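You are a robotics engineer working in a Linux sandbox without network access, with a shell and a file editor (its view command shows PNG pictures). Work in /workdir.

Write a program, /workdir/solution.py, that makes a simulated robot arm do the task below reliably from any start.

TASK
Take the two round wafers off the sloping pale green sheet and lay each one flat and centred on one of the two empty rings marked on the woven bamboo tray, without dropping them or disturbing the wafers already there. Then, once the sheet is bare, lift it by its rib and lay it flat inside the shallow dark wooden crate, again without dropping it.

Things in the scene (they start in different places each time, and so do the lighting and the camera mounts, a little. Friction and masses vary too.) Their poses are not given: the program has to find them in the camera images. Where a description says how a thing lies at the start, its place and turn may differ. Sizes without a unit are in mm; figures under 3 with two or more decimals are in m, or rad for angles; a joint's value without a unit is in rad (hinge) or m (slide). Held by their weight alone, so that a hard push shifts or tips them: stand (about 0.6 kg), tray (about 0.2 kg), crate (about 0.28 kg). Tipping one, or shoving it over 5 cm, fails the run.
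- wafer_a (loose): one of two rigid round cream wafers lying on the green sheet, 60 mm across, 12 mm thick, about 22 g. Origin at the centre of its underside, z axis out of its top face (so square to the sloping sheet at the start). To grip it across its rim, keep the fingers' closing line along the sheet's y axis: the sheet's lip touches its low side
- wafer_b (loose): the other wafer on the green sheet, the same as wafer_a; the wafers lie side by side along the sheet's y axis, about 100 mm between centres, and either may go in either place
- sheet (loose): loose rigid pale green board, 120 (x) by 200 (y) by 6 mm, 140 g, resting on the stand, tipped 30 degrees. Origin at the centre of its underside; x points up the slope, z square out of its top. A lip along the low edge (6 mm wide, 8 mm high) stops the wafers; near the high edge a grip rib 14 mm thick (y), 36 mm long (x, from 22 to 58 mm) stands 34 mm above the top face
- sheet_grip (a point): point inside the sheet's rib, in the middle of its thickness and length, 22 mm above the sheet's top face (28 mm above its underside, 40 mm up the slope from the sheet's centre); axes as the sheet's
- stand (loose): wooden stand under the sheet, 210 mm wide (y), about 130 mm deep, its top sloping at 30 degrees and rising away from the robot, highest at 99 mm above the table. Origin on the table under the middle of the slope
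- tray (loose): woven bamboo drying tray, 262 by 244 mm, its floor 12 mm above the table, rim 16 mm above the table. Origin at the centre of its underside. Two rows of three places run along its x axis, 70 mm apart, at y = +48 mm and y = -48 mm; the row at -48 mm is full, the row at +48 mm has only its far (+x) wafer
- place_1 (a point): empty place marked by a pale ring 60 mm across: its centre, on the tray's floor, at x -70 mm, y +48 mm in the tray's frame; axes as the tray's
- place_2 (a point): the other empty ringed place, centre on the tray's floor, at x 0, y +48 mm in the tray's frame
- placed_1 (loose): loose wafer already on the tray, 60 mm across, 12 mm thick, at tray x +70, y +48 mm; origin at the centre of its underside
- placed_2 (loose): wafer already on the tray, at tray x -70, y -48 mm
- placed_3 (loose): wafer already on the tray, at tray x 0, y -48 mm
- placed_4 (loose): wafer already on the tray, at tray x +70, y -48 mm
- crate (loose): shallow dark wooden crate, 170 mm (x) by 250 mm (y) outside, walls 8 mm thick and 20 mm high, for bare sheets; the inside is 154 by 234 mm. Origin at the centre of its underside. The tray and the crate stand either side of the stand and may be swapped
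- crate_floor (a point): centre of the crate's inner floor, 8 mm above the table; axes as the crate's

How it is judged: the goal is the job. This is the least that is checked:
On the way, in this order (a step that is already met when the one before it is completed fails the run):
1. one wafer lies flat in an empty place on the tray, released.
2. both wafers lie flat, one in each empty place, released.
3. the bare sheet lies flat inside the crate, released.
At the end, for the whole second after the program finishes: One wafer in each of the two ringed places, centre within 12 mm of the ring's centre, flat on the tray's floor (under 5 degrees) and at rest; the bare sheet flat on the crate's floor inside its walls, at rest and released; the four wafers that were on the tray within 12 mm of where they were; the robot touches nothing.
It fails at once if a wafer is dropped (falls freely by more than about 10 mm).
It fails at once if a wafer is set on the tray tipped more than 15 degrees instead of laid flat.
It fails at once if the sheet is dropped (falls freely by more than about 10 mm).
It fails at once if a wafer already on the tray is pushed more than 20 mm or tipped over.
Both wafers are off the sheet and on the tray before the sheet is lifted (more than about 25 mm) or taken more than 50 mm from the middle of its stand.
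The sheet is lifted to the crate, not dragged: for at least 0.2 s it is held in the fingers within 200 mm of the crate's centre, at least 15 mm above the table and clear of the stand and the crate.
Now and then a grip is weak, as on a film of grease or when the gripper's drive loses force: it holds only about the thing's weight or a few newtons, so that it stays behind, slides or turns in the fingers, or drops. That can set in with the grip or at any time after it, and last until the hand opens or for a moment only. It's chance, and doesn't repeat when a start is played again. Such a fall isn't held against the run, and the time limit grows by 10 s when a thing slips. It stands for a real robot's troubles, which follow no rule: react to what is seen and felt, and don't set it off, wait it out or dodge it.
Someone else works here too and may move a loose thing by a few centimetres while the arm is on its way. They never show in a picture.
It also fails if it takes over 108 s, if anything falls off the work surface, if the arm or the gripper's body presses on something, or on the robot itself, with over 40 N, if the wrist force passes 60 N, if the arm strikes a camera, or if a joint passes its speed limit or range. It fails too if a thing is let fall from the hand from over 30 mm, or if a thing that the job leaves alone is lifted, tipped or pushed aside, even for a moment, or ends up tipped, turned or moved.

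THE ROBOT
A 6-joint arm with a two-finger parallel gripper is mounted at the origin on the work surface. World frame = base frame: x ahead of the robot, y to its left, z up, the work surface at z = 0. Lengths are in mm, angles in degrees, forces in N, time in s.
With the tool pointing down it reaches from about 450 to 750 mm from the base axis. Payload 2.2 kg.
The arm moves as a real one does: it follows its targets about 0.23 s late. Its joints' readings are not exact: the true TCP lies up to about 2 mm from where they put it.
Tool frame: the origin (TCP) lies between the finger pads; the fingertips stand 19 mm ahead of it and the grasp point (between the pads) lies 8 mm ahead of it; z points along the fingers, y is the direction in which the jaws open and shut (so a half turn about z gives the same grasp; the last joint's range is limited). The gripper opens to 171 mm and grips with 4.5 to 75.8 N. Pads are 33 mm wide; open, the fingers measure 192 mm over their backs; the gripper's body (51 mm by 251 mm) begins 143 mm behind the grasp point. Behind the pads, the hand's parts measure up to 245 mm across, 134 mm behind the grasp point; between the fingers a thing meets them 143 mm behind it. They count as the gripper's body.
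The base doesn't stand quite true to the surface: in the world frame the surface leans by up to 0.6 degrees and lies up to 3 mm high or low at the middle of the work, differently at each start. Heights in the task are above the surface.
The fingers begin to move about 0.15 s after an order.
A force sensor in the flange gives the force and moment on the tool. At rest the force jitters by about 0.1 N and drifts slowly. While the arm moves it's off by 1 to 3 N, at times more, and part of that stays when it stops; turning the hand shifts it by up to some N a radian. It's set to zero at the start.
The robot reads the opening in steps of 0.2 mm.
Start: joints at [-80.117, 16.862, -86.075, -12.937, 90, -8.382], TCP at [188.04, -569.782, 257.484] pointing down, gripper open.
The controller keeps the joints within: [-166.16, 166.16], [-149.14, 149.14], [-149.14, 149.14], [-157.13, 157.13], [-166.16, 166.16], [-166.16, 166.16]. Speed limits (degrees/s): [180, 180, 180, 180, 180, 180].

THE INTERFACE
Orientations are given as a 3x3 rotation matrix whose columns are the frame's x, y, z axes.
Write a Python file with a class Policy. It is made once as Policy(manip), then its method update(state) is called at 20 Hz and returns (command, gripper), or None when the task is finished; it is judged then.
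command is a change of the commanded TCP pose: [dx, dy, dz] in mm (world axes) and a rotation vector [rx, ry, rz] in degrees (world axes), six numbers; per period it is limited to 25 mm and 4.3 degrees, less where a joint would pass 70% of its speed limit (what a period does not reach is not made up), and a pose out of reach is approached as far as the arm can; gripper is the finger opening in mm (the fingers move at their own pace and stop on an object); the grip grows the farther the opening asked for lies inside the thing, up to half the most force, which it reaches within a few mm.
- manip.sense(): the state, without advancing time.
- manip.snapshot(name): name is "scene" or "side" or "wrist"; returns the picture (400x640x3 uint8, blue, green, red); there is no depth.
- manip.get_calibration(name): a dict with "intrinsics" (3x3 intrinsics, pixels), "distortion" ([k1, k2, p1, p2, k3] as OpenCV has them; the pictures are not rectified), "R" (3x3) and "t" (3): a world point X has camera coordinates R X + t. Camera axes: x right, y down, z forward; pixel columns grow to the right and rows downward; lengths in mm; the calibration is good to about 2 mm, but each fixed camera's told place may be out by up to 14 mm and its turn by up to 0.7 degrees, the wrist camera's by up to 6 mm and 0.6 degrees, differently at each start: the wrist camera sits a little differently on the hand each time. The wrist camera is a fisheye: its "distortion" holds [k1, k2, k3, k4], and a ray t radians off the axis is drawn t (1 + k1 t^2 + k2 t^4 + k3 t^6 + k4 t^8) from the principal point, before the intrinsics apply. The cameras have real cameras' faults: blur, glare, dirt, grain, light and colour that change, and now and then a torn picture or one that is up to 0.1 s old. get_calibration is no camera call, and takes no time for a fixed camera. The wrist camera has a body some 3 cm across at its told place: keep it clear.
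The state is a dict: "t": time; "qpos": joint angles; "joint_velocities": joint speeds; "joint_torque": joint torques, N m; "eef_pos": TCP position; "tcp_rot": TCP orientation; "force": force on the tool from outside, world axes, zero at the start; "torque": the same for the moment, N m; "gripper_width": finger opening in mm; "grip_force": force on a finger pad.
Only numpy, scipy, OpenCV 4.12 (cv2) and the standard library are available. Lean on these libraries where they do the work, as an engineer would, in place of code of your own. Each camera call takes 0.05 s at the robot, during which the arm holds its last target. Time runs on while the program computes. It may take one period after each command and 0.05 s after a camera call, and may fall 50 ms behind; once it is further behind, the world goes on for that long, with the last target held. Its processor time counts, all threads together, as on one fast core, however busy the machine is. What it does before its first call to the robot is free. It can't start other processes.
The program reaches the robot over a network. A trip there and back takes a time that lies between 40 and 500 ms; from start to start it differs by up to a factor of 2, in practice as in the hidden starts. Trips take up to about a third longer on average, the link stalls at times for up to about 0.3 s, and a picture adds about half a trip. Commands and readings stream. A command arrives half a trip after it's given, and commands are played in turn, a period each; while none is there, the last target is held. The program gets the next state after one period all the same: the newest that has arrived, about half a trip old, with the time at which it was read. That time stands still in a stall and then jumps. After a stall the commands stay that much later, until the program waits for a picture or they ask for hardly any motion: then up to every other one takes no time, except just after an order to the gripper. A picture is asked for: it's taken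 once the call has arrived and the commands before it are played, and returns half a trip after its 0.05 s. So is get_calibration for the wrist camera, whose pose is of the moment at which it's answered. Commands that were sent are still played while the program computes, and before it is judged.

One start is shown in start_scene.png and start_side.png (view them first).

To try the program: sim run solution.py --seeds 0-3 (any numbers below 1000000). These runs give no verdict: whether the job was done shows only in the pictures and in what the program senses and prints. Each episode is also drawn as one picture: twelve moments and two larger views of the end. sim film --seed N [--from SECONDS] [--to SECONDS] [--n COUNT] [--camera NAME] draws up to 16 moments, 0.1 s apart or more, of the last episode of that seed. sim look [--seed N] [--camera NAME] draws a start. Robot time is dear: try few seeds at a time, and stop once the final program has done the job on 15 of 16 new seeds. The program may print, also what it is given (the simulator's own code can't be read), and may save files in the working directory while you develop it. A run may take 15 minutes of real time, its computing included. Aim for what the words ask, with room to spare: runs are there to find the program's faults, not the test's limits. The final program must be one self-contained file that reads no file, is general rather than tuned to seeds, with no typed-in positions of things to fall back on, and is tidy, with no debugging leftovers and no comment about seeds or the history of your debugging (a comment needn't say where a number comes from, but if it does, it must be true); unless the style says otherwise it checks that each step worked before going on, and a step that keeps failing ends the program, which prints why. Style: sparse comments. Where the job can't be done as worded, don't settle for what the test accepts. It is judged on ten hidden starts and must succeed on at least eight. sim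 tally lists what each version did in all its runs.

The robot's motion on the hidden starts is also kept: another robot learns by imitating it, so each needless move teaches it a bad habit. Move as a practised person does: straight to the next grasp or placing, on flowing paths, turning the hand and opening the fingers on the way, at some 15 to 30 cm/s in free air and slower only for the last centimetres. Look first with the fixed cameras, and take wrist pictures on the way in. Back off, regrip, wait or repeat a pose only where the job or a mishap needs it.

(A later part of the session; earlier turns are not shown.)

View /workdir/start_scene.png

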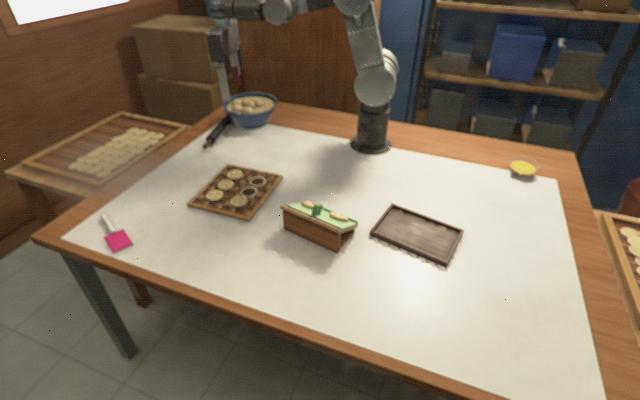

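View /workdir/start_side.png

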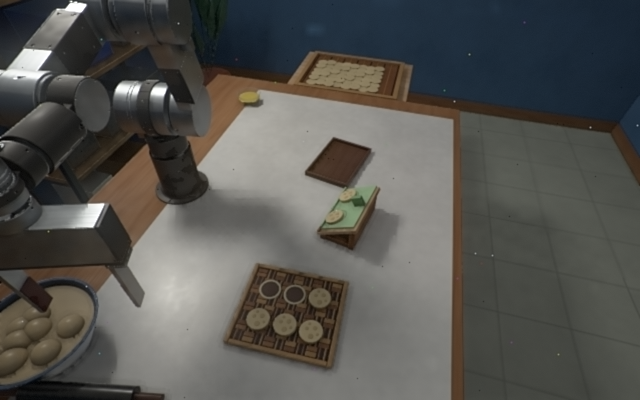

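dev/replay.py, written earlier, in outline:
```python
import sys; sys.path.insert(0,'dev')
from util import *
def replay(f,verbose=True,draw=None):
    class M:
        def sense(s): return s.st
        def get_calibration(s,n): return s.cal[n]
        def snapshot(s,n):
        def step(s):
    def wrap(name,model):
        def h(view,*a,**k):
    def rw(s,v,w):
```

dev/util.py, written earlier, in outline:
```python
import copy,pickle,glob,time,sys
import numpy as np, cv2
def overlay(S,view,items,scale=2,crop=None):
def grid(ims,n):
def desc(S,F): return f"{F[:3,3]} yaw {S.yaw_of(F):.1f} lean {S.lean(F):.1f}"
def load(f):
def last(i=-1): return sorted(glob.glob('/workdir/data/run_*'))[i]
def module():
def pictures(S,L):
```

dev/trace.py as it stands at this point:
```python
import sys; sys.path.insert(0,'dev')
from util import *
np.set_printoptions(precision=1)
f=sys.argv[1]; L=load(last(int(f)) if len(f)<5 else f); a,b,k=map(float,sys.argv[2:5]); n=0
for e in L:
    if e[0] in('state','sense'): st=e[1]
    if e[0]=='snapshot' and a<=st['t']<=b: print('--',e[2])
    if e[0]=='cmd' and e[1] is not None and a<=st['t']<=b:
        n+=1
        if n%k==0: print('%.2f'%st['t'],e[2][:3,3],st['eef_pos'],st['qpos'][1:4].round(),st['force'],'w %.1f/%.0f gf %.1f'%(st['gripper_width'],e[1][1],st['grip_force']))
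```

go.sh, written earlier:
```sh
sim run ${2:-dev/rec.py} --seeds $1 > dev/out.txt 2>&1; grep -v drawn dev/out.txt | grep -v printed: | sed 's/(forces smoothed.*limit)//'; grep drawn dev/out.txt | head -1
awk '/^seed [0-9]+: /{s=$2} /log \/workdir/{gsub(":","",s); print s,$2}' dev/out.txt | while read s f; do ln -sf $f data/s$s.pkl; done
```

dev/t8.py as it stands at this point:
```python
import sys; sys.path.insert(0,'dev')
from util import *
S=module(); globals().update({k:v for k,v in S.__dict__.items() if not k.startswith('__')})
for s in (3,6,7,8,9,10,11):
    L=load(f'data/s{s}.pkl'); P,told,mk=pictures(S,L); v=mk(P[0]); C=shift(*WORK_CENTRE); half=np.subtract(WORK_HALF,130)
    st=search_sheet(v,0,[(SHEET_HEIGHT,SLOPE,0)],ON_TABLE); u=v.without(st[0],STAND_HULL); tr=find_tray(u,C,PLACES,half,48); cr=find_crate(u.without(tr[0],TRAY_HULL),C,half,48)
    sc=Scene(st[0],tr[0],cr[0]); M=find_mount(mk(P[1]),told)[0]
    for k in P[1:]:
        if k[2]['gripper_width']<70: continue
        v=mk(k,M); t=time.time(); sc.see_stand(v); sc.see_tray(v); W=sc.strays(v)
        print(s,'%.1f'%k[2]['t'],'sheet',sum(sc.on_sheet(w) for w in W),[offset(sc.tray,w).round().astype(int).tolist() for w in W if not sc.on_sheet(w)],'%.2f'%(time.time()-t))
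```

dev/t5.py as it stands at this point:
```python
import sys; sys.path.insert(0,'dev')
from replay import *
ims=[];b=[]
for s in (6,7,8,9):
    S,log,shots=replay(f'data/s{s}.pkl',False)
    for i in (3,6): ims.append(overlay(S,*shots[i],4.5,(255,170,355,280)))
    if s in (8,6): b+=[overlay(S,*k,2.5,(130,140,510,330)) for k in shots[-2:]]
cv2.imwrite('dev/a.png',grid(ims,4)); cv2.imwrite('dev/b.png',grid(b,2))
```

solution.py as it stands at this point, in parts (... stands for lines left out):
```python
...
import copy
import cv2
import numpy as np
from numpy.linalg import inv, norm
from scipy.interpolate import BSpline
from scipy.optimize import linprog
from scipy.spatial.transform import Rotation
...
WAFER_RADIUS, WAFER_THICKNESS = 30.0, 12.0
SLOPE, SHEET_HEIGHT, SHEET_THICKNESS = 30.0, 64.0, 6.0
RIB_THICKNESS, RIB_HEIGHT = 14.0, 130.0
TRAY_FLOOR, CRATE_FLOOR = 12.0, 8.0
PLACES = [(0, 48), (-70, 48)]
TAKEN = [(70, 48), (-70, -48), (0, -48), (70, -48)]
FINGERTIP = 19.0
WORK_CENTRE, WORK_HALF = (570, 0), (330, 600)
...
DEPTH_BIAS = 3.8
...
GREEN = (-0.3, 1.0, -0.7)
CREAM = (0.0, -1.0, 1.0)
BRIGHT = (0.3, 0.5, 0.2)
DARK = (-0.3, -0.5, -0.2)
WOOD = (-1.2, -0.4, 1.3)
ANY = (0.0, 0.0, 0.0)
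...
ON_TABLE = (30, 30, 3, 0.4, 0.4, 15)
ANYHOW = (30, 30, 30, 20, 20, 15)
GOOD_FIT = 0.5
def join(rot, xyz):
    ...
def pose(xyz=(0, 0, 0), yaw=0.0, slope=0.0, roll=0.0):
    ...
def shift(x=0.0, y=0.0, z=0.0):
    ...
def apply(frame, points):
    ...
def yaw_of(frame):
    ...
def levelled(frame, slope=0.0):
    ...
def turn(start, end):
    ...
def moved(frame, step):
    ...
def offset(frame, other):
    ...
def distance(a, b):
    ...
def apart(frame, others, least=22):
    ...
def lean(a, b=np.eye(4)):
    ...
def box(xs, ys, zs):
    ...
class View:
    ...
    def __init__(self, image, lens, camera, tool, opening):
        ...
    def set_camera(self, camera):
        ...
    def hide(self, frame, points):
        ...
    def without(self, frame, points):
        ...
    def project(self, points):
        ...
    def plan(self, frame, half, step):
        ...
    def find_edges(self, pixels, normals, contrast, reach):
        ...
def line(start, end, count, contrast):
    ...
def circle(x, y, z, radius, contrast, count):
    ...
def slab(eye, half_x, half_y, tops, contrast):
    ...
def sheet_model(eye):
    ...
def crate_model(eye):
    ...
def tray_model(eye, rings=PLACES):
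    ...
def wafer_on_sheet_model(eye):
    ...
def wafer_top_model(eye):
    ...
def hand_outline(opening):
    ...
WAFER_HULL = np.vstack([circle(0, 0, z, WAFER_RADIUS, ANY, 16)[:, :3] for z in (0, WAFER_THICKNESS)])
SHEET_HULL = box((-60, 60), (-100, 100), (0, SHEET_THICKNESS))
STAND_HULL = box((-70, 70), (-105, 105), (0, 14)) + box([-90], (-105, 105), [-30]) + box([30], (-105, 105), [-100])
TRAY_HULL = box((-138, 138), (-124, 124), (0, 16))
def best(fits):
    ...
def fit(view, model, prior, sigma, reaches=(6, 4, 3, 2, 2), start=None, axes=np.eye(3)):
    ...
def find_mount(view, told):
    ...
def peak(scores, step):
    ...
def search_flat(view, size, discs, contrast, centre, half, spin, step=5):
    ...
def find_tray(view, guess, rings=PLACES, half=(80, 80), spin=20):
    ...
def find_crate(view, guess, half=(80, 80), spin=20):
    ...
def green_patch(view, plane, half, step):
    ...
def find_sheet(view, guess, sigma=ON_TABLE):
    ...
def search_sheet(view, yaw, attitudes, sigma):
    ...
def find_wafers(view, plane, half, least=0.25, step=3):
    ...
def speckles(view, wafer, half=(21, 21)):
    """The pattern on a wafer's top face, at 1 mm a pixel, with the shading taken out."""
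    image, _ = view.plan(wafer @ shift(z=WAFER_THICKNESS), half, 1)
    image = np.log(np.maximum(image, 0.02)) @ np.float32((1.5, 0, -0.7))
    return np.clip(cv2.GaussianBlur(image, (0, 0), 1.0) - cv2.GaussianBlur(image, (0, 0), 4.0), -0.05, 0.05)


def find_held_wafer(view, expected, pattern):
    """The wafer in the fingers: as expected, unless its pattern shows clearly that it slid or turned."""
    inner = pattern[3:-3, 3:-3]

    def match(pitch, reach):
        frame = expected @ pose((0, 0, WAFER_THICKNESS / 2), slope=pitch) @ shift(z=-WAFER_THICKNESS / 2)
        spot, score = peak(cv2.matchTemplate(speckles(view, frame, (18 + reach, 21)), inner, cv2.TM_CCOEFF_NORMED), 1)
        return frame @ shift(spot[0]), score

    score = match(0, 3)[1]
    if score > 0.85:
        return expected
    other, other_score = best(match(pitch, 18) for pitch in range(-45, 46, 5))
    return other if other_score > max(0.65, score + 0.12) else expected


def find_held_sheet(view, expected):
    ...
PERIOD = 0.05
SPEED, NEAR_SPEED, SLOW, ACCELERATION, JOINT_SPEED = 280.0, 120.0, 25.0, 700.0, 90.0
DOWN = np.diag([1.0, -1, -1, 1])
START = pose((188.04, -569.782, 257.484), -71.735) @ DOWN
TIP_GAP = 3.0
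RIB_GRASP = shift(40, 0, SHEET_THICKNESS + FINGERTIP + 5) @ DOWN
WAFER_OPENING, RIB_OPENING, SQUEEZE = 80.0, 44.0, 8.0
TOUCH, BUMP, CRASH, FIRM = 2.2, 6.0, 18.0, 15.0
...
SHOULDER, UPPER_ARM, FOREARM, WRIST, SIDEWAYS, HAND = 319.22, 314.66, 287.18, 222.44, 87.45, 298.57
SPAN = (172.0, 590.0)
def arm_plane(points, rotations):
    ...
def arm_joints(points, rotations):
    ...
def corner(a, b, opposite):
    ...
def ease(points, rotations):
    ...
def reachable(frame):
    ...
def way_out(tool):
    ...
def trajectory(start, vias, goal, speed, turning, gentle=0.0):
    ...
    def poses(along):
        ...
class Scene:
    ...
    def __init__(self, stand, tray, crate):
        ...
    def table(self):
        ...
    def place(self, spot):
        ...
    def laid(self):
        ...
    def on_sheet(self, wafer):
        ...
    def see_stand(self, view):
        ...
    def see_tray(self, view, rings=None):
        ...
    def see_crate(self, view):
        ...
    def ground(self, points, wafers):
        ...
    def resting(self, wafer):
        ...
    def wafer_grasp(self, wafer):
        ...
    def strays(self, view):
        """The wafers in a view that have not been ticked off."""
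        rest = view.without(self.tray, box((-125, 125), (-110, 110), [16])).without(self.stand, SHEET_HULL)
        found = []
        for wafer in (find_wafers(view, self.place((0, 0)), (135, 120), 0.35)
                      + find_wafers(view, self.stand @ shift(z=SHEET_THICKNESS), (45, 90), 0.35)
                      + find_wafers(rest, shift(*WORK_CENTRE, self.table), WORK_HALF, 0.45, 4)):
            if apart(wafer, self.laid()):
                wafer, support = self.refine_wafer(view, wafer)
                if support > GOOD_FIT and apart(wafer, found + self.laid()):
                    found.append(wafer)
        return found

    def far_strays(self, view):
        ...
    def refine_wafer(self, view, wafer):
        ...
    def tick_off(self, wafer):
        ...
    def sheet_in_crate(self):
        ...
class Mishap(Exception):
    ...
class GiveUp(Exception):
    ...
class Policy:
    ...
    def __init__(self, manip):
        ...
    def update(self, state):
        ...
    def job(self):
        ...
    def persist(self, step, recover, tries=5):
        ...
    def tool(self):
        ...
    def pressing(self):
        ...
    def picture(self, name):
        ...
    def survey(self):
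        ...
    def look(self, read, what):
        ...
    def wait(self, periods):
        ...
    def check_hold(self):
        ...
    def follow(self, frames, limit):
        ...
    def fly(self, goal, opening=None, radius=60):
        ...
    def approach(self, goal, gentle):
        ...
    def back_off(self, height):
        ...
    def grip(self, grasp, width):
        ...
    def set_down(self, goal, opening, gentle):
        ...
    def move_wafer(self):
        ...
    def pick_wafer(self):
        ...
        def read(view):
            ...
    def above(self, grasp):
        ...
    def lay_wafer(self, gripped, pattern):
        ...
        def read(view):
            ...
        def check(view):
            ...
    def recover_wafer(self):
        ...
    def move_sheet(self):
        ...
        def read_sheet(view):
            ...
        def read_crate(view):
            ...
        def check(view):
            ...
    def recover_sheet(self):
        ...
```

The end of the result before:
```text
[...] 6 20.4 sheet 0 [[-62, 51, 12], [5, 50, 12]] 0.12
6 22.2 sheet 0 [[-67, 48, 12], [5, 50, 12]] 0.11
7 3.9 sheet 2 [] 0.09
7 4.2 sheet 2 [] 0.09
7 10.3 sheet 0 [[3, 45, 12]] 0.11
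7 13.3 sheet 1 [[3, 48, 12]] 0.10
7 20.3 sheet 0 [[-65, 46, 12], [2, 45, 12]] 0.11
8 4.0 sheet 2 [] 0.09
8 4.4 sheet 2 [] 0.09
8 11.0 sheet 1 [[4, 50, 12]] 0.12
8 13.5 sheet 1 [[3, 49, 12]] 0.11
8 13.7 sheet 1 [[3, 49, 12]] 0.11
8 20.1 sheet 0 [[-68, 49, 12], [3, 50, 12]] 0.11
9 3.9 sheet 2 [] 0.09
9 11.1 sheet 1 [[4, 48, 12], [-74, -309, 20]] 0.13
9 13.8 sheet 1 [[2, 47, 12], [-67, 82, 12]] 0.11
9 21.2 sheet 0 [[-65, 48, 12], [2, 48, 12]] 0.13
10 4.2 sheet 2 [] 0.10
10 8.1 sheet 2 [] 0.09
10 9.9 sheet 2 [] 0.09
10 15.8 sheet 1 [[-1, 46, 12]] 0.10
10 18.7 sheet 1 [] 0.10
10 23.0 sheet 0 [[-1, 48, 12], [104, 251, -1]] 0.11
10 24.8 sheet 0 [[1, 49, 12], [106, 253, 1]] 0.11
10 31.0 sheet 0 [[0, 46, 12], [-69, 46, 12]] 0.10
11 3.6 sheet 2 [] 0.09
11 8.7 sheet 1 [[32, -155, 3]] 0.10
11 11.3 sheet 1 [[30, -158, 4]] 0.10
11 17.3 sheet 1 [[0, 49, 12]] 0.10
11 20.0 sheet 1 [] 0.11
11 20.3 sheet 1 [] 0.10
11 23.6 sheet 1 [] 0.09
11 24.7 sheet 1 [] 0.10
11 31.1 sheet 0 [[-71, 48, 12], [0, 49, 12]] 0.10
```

```bash
cd /workdir; python3 - <<'E'
s=open('solution.py').read()
def R(a,b):
    global s
    assert s.count(a)==1,a
    s=s.replace(a,b)
R(".without(self.stand, SHEET_HULL)\n        found = []",".without(self.stand, STAND_HULL)\n        found = []")
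R('''def find_held_wafer(''','''def roughness(view, wafer):
    """Low on a wafer's top face, high on the tray's weave."""
    image, seen = view.plan(wafer @ shift(z=WAFER_THICKNESS), (20, 20), 2)
    shade = np.log(np.maximum(image[..., 1], 0.02))
    return np.median(abs(shade - cv2.GaussianBlur(shade, (0, 0), 2.5))[seen]) if seen.any() else np.inf


def find_held_wafer(''')
open('solution.py','w').write(s)
E
sed -i 's/\[offset(sc.tray,w).round().astype(int).tolist() for w in W if not sc.on_sheet(w)\]/[(offset(sc.tray,w).round().astype(int).tolist(),round(float(roughness(v,w)),3)) for w in W]/' dev/t8.py; python3 dev/t8.py
```

```text
3 3.9 sheet 2 [([-88, 358, 59], 0.036), ([-57, 258, 59], 0.03)] 0.10
3 10.8 sheet 0 [([4, 46, 12], 0.04)] 0.10
3 13.4 sheet 1 [([3, 49, 12], 0.024), ([-88, 360, 56], 0.034)] 0.10
3 13.8 sheet 1 [([3, 49, 12], 0.024), ([-89, 361, 57], 0.034)] 0.10
3 20.5 sheet 0 [([4, 46, 12], 0.029), ([-65, 46, 12], 0.042)] 0.10
6 4.1 sheet 1 [([23, -359, 59], 0.031)] 0.09
6 4.5 sheet 1 [([23, -359, 57], 0.034)] 0.09
6 11.2 sheet 1 [([5, 49, 12], 0.03), ([-87, 93, 14], 0.178), ([15, -270, 56], 0.015)] 0.13
6 13.9 sheet 1 [([17, -258, 57], 0.034)] 0.09
6 20.4 sheet 0 [([-62, 51, 12], 0.026), ([5, 50, 12], 0.029)] 0.12
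6 22.2 sheet 0 [([-67, 48, 12], 0.021), ([5, 50, 12], 0.025)] 0.12
7 3.9 sheet 2 [([77, 423, 60], 0.034), ([52, 321, 59], 0.029)] 0.10
7 4.2 sheet 2 [([78, 423, 59], 0.034), ([53, 321, 59], 0.031)] 0.09
7 10.3 sheet 0 [([3, 45, 12], 0.028)] 0.10
7 13.3 sheet 1 [([3, 48, 12], 0.021), ([78, 425, 57], 0.032)] 0.10
7 20.3 sheet 0 [([-65, 46, 12], 0.031), ([2, 45, 12], 0.026)] 0.12
8 4.0 sheet 2 [([1, -227, 61], 0.026), ([33, -321, 62], 0.028)] 0.09
8 4.4 sheet 2 [([1, -229, 61], 0.028), ([33, -323, 61], 0.028)] 0.09
8 11.0 sheet 1 [([4, 50, 12], 0.038), ([-5, -237, 52], 0.011)] 0.11
8 13.5 sheet 1 [([3, 49, 12], 0.023), ([1, -225, 61], 0.027)] 0.10
8 13.7 sheet 1 [([3, 49, 12], 0.023), ([1, -225, 62], 0.03)] 0.10
8 20.1 sheet 0 [([-68, 49, 12], 0.037), ([3, 50, 12], 0.028)] 0.11
9 3.9 sheet 2 [([-31, -269, 60], 0.026), ([-42, -373, 59], 0.041)] 0.10
9 11.1 sheet 1 [([4, 48, 12], 0.03), ([-34, -277, 56], 0.014)] 0.12
9 13.8 sheet 1 [([2, 47, 12], 0.019), ([-67, 82, 12], 0.057), ([-31, -269, 59], 0.045)] 0.11
9 21.2 sheet 0 [([-65, 48, 12], 0.031), ([2, 48, 12], 0.029)] 0.13
10 4.2 sheet 2 [([230, 362, 59], 0.047), ([199, 259, 59], 0.037)] 0.09
10 8.1 sheet 2 [([199, 263, 58], 0.026), ([230, 365, 58], 0.022)] 0.09
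10 9.9 sheet 2 [([230, 361, 60], 0.033), ([200, 259, 60], 0.031)] 0.09
10 15.8 sheet 1 [([-1, 46, 12], 0.028), ([232, 365, 59], 0.015)] 0.10
10 18.7 sheet 1 [([232, 361, 62], 0.028)] 0.09
10 23.0 sheet 0 [([-1, 48, 12], 0.027), ([104, 251, -1], 0.021)] 0.10
10 24.8 sheet 0 [([1, 49, 12], 0.024), ([106, 253, 1], 0.026)] 0.10
10 31.0 sheet 0 [([0, 46, 12], 0.028), ([-69, 46, 12], 0.027)] 0.10
11 3.6 sheet 2 [([97, -400, 58], 0.034), ([113, -303, 58], 0.04)] 0.10
11 8.7 sheet 1 [([114, -307, 63], 0.021), ([32, -155, 3], 0.022)] 0.10
11 11.3 sheet 1 [([112, -309, 65], 0.026), ([30, -158, 4], 0.029)] 0.10
11 17.3 sheet 1 [([0, 49, 12], 0.035), ([114, -306, 61], 0.017)] 0.10
11 20.0 sheet 1 [([114, -303, 59], 0.04)] 0.09
11 20.3 sheet 1 [([114, -303, 59], 0.035)] 0.09
11 23.6 sheet 1 [([113, -305, 60], 0.034)] 0.09
11 24.7 sheet 1 [([114, -304, 59], 0.039)] 0.09
11 31.1 sheet 0 [([-71, 48, 12], 0.035), ([0, 49, 12], 0.028)] 0.11
```

```bash
cd /workdir; python3 - <<'E'
s=open('solution.py').read()
def R(a,b):
    global s
    assert s.count(a)==1,a
    s=s.replace(a,b)
R("if support > GOOD_FIT and apart(wafer, found","if support > GOOD_FIT and roughness(view, wafer) < 0.053 and apart(wafer, found")
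open('solution.py','w').write(s)
E
cat > dev/t9.py <<'E'
import sys; sys.path.insert(0,'dev')
import replay as rp
from util import *
orig=rp.module; ims=[]
def mod():
    S=orig(); g=S.find_held_wafer
    def h(view,expected,pattern):
        inner=pattern[3:-3,3:-3]
        def match(pitch,reach):
            frame=expected@S.pose((0,0,6),slope=pitch)@S.shift(z=-6); sp=S.speckles(view,frame,(18+reach,21))
            return S.peak(cv2.matchTemplate(sp,inner,cv2.TM_CCOEFF_NORMED),1)
        a=match(0,3); b=[match(p,18) for p in range(-45,46,5)]; k=int(np.argmax([x[1] for x in b]))
        print('  ncc %.2f'%a[1],a[0],'best %.2f pitch %d'%(b[k][1],k*5-45),b[k][0])
        ims.append(cv2.resize(np.uint8(127+2500*np.vstack([pattern,S.speckles(view,expected)])),None,fx=3,fy=3))
        return g(view,expected,pattern)
    S.find_held_wafer=h; return S
rp.module=mod
for s in sys.argv[1:]: print(s); rp.replay(f'data/s{s}.pkl',False)
cv2.imwrite('dev/b.png',grid(ims,10))
E
mk(){ (echo "PLAN=$2"; cat dev/inject.py) > dev/inj_$1.py; }
mk c "[(1,100,1.0,1),(2,330,3,6),(4,90,0.6,2)]"; mk d "[(1,120,0.8,2),(2,390,3,6),(4,150,4,6)]"
bash dev/go.sh 12 dev/inj_c.py;  bash dev/go.sh 13 dev/inj_d.py; python3 dev/t9.py 9 10 11 12 13
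```

View /workdir/dev/b.png

```text
seed 12: ran (31.9 s, 0.34 s of it while the program computed)
  peaks : {'wrist_N': 7.16, 'joint_speed': 0.5}
    log /workdir/data/run_1799221634.55_f2a5.pkl
    inject 6.6 (1, 100, 1.0, 1)
    inject 17.5 (2, 330, 3, 6)
    18.6 s: it slipped out of the fingers
    done: both wafers are in their rings and the sheet is in the crate
1 run
seed 12 drawn, picture: /workdir/pics/film_18_12.png
seed 13: ran (41.99 s, 0.62 s of it while the program computed)
  peaks : {'wrist_N': 6.97, 'joint_speed': 0.45}; upsets: ['crate was moved 32 mm at 30.0 s']
    log /workdir/data/run_1799221665.43_448f.pkl
    6.5 s: it slipped out of the fingers
    inject 29.4 (4, 150, 4, 6)
    30.2 s: it slipped out of the fingers
    done: both wafers are in their rings and the sheet is in the crate
1 run
seed 13 drawn, picture: /workdir/pics/film_19_13.png
9
  ncc 0.58 [0. 0.] best 0.57 pitch 0 [0. 0.]
  ncc 0.58 [1. 0.] best 0.59 pitch 0 [1. 0.]
10
  ncc 0.84 [-1.  0.] best 0.85 pitch 0 [-1.  0.]
  ncc 0.91 [-1.  0.] best 0.90 pitch 0 [-1.  0.]
11
  ncc 0.88 [ 0. -1.] best 0.87 pitch 0 [ 0. -1.]
  ncc 0.87 [-1.  0.] best 0.87 pitch 0 [-1.  0.]
12
  ncc 0.79 [-1.  0.] best 0.78 pitch -40 [-5.  0.]
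13
  ncc 0.66 [0. 0.] best 0.65 pitch -45 [-5.  0.]
  ncc 0.61 [-1.  0.] best 0.60 pitch 10 [1. 0.]
```

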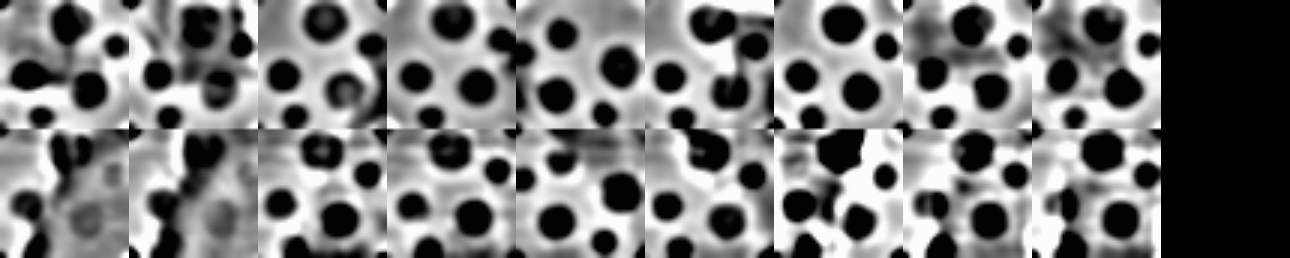

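```bash
cd /workdir; python3 dev/trace.py data/s13.pkl 5.2 7 2; python3 dev/replay.py data/s12.pkl;  python3 dev/replay.py data/s13.pkl; python3 dev/trace.py data/s12.pkl 6.6 7.3 1
```

View /workdir/pics/film_19_13.png

View /workdir/pics/film_18_12.png

```text
5.27 [656.6  -9.5  77.7] [651.9  -9.   91.7] [  50. -117. -107.] [ 0.2 -0.5 -0.3] w 80.1/80 gf 0.0
5.38 [656.6  -9.5  77.7] [653.8  -9.5  84.3] [  52. -117. -108.] [ 0.4 -1.7 -0.8] w 80.1/52 gf 0.0
5.48 [656.6  -9.5  77.7] [655.3  -9.8  80.9] [  53. -116. -108.] [-0.  -1.2 -1. ] w 80.1/52 gf 0.0
5.58 [656.6  -9.5  77.7] [656.1  -9.7  79.3] [  53. -116. -109.] [ 0.2 -1.5 -0.3] w 80.1/52 gf 0.0
5.65 [656.6  -9.5  77.7] [656.4  -9.7  78.9] [  53. -116. -109.] [ 0.1 -1.4 -0.4] w 80.1/52 gf 0.0
5.77 [656.6  -9.5  77.7] [656.6  -9.6  78.5] [  53. -116. -109.] [ 0.6 -1.4 -0.3] w 73.9/52 gf 0.0
5.88 [656.6  -9.5  77.7] [656.7  -9.5  78.3] [  53. -116. -109.] [ 0.3 -1.4  0. ] w 61.0/52 gf 0.2
5.97 [655.8  -9.4  80.6] [656.7  -9.5  78.2] [  53. -116. -109.] [-1.4 -0.9  1.1] w 58.9/52 gf 37.9
6.08 [653.3  -9.4  89.6] [656.8  -9.5  78.3] [  53. -116. -109.] [-2.  -0.9  2. ] w 58.9/52 gf 37.9
6.17 [648.9 -10.  105.2] [656.7  -9.5  77.9] [  53. -116. -109.] [ 0.1 -0.5  0.1] w 59.8/52 gf 2.4
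6.28 [642.1 -13.2 127.2] [656.5  -9.5  77.9] [  53. -116. -109.] [ 0.5 -0.4 -0.2] w 59.8/52 gf 1.6
6.36 [633.1 -23.  151. ] [655.6  -9.4  79.3] [  53. -116. -109.] [ 0.4 -1.3 -1.5] w 59.8/52 gf 1.6
6.47 [628.2 -32.2 160.2] [652.9  -9.   87.5] [  51. -117. -108.] [ 0.5 -1.4 -3. ] w 55.6/80 gf 0.0
6.58 [628.2 -32.2 160.2] [648.7 -10.  102.1] [  48. -119. -106.] [ 0.7 -0.8 -2.5] w 52.3/80 gf 0.0
6.67 [628.2 -32.2 160.2] [643.5 -13.1 119.2] [  43. -120. -103.] [ 0.2 -0.1 -3.5] w 52.1/80 gf 0.0
6.78 [628.2 -32.2 160.2] [637.8 -22.5 143.9] [  37. -122.  -97.] [ 1.5 -3.3  0.4] w 51.9/80 gf 0.0
6.78 [628.2 -32.2 160.2] [637.8 -22.5 143.9] [  37. -122.  -97.] [ 1.5 -3.3  0.4] w 51.9/80 gf 0.0
6.96 [628.2 -32.2 160.2] [631.6 -30.1 160.6] [  33. -123.  -93.] [-0.3 -1.3 -0.8] w 67.7/80 gf 0.0
side 0.4 qd 0.1
    find_sheet       [600.08  23.76  64.62] yaw -9.1 lean 30.0 s 0.83 13ms
    find_tray        [ 549.78 -294.89    1.03] yaw -10.3 lean 0.3 s 0.87 46ms
    find_crate       [433.66 359.1   -4.39] yaw 1.9 lean 0.6 s 1.00 32ms
wrist 4.2 qd 3.4
    mount [-2.86  0.7   1.04] 0.87
    find_sheet       [613.37  15.96  67.71] yaw -10.7 lean 30.0 s 1.00 12ms
    wafer            [-24.44 -48.69   5.99] yaw 0.0 lean 0.0 s 0.90 0ms
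wrist 8.5 qd 1.3
    find_held_wafer  [ 558.22 -246.79   59.2 ] yaw -10.2 lean 0.0 s -1.00 55ms
    find_tray        [ 561.22 -305.51    4.59] yaw -11.2 lean 0.3 s 0.85 63ms
wrist 11.4 qd 0.3
    find_tray        [ 559.09 -303.6     4.81] yaw -11.2 lean 0.3 s 0.83 62ms
    wafer            [ 2.25 46.04 11.99] yaw -0.0 lean 0.0 s 0.90 0ms
wrist 14.1 qd 1.3
    find_sheet       [611.96  17.39  68.01] yaw -10.7 lean 30.0 s 1.00 12ms
    wafer            [-23.97  54.62   5.99] yaw 0.0 lean 0.0 s 0.81 0ms
wrist 18.6 qd 1.0
  >> 18.6 s: it slipped out of the fingers
wrist 20.2 qd 0.2
    find_sheet       [614.52  18.57  64.02] yaw -10.6 lean 30.2 s 1.00 11ms
    find_tray        [ 559.9  -305.22    4.23] yaw -11.3 lean 0.2 s 0.84 62ms
    wafer            [-73.09  49.98  12.  ] yaw -0.0 lean 0.0 s 0.92 0ms
wrist 22.6 qd 0.7
    find_sheet       [612.52  17.42  66.45] yaw -10.7 lean 30.2 s 1.00 11ms
wrist 27.1 qd 0.9
    find_held_sheet  [414.34 357.78  71.7 ] yaw 1.7 lean 1.2 s 1.00 8ms
    find_crate       [451.98 352.97   0.39] yaw 0.9 lean 0.1 s 1.00 54ms
wrist 29.6 qd 0.2
    find_crate       [450.74 352.4   -0.2 ] yaw 0.9 lean 0.2 s 1.00 54ms
    in crate         [1.78 0.74 9.63] yaw 0.1 lean 0.5 s -1.00 0ms
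  >> done: both wafers are in their rings and the sheet is in the crate
side 0.3 qd 0.1
    find_sheet       [688.99  49.39  64.62] yaw -3.9 lean 29.9 s 0.72 13ms
    find_tray        [ 553.55 -310.54    2.65] yaw -14.4 lean 0.5 s 0.84 45ms
    find_crate       [472.99 381.51   0.91] yaw 9.1 lean 0.1 s 1.00 34ms
wrist 4.2 qd 1.5
    mount [-1.54 -4.07 -0.27] 0.82
    find_sheet       [697.34  43.51  66.1 ] yaw -5.0 lean 30.0 s 1.00 11ms
    wafer            [-25.46 -56.31   6.  ] yaw 0.0 lean 0.0 s 0.67 0ms
  >> 6.5 s: it slipped out of the fingers
wrist 7.5 qd 0.3
    find_sheet       [697.27  43.42  65.88] yaw -4.9 lean 30.0 s 0.99 11ms
    find_tray        [ 559.3  -315.89   -0.13] yaw -14.6 lean 0.1 s 0.91 63ms
    wafer            [-23.67  44.43   6.  ] yaw 0.0 lean 0.0 s 0.65 0ms
    wafer            [-23.88 -56.91   6.  ] yaw -0.0 lean 0.0 s 0.69 0ms
wrist 8.7 qd 1.2
    find_sheet       [697.41  43.66  66.45] yaw -4.9 lean 30.0 s 1.00 11ms
    wafer            [-24.75 -56.36   5.99] yaw 0.0 lean 0.0 s 0.81 0ms
wrist 12.8 qd 1.3
    find_held_wafer  [ 571.85 -268.79   59.57] yaw -14.6 lean 0.2 s -1.00 57ms
    find_tray        [ 561.86 -315.07    0.18] yaw -14.4 lean 0.3 s 0.85 65ms
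wrist 14.9 qd 0.6
    find_tray        [ 560.89 -314.02    0.66] yaw -14.5 lean 0.4 s 0.80 64ms
    wafer            [ 1.47 46.95 12.03] yaw 0.0 lean 0.0 s 0.94 0ms
wrist 17.6 qd 1.1
    find_sheet       [696.7   44.04  66.65] yaw -4.9 lean 30.0 s 1.00 12ms
    wafer            [-25.5   45.14   5.99] yaw 0.0 lean 0.0 s 0.73 0ms
wrist 22.2 qd 1.2
    find_held_wafer  [ 505.74 -249.65   59.57] yaw -14.5 lean 0.4 s -1.00 57ms
    find_tray        [ 560.92 -315.15   -0.44] yaw -14.4 lean 0.4 s 0.84 68ms
wrist 24.3 qd 0.2
    find_tray        [ 561.26 -314.75    1.17] yaw -14.4 lean 0.4 s 0.83 66ms
    wafer            [-69.08  47.35  12.03] yaw 0.0 lean 0.0 s 0.92 0ms
wrist 26.9 qd 1.2
    find_sheet       [696.61  44.43  65.01] yaw -4.9 lean 30.2 s 1.00 16ms
  >> 30.2 s: it slipped out of the fingers
wrist 31.4 qd 0.1
    find_sheet       [570.26 172.94  15.67] yaw -14.8 lean 6.5 s 0.95 12ms
    find_sheet       [570.26 172.91  15.6 ] yaw -14.8 lean 6.6 s 0.95 12ms
    find_sheet       [570.26 172.89  15.5 ] yaw -14.8 lean 6.5 s 0.95 12ms
    find_sheet       [570.26 172.95  15.72] yaw -14.8 lean 6.6 s 0.95 12ms
    find_sheet       [570.26 172.93  15.65] yaw -14.8 lean 6.6 s 0.95 12ms
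    find_crate       [466.93 346.03   1.43] yaw 8.8 lean 0.1 s 1.00 56ms
    in crate         [  75.65 -186.85   14.3 ] yaw -23.6 lean 6.5 s -1.00 0ms
wrist 33.4 qd 1.1
    find_sheet       [570.26 173.7   13.51] yaw -15.0 lean 6.8 s 1.00 12ms
wrist 37.4 qd 1.2
    find_held_sheet  [447.59 342.65  71.98] yaw 8.7 lean 0.4 s 1.00 8ms
    find_crate       [466.7  346.28   2.65] yaw 8.7 lean 0.0 s 0.87 55ms
wrist 39.8 qd 0.2
    find_crate       [465.13 346.36   1.74] yaw 8.7 lean 0.1 s 1.00 55ms
    in crate         [ 1.08 -0.04  9.7 ] yaw 0.1 lean 0.3 s -1.00 0ms
  >> done: both wafers are in their rings and the sheet is in the crate
6.60 [549.3 -72.2 168.6] [566.6 -24.8  87.6] [  50. -135. -124.] [ 0.5 -0.7 -2.1] w 59.1/52 gf 37.9
6.64 [549.8 -83.6 169. ] [565.4 -24.8  92. ] [  48. -135. -123.] [ 0.6 -0.8 -0.7] w 59.1/52 gf 37.9
6.73 [550.4 -95.2 169. ] [562.  -25.6 104.7] [  45. -137. -121.] [ 1.   0.  -0.6] w 59.1/52 gf 37.9
6.78 [ 551.  -106.7  169. ] [560.4 -26.5 111.9] [  42. -137. -119.] [ 0.1  0.2 -0.1] w 59.1/52 gf 37.9
6.83 [ 551.7 -118.3  169. ] [558.2 -29.  123.2] [  39. -138. -115.] [-0.5  0.5 -1.1] w 59.1/52 gf 37.9
6.88 [ 552.3 -130.1  169. ] [556.6 -32.4 133.3] [  35. -139. -112.] [-0.4  1.4 -0.5] w 59.1/52 gf 37.9
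6.93 [ 553.  -142.2  169. ] [555.2 -37.1 142.6] [  32. -139. -108.] [0.5 1.8 0.9] w 59.1/52 gf 37.9
6.95 [ 553.6 -154.8  169. ] [554.8 -38.9 145.5] [  30. -139. -107.] [1.1 2.2 0.2] w 59.1/52 gf 37.9
6.98 [ 554.4 -168.   169. ] [553.9 -43.2 150.5] [  28. -139. -104.] [1.2 1.9 1.6] w 59.1/52 gf 37.9
7.03 [ 555.1 -181.6  169. ] [552.6 -49.2 155.2] [  26. -138. -100.] [-0.2  0.8  0.5] w 59.1/52 gf 37.9
7.13 [ 555.9 -195.5  168.6] [551.3 -68.9 162.6] [  21. -136.  -91.] [-1.   0.1  1.4] w 59.1/52 gf 37.9
7.18 [ 556.6 -209.3  166.5] [551.1 -79.2 164. ] [  20. -135.  -87.] [-1.6 -0.3  1.8] w 59.1/52 gf 37.9
7.23 [ 557.3 -222.   160.8] [551.2 -89.9 164.6] [  18. -133.  -82.] [-0.3 -0.8  0.4] w 59.1/52 gf 37.9
7.28 [ 557.8 -232.1  151.1] [ 551.4 -100.9  165.1] [  17. -131.  -78.] [-0.5 -0.6 -0.7] w 59.1/52 gf 37.9
```

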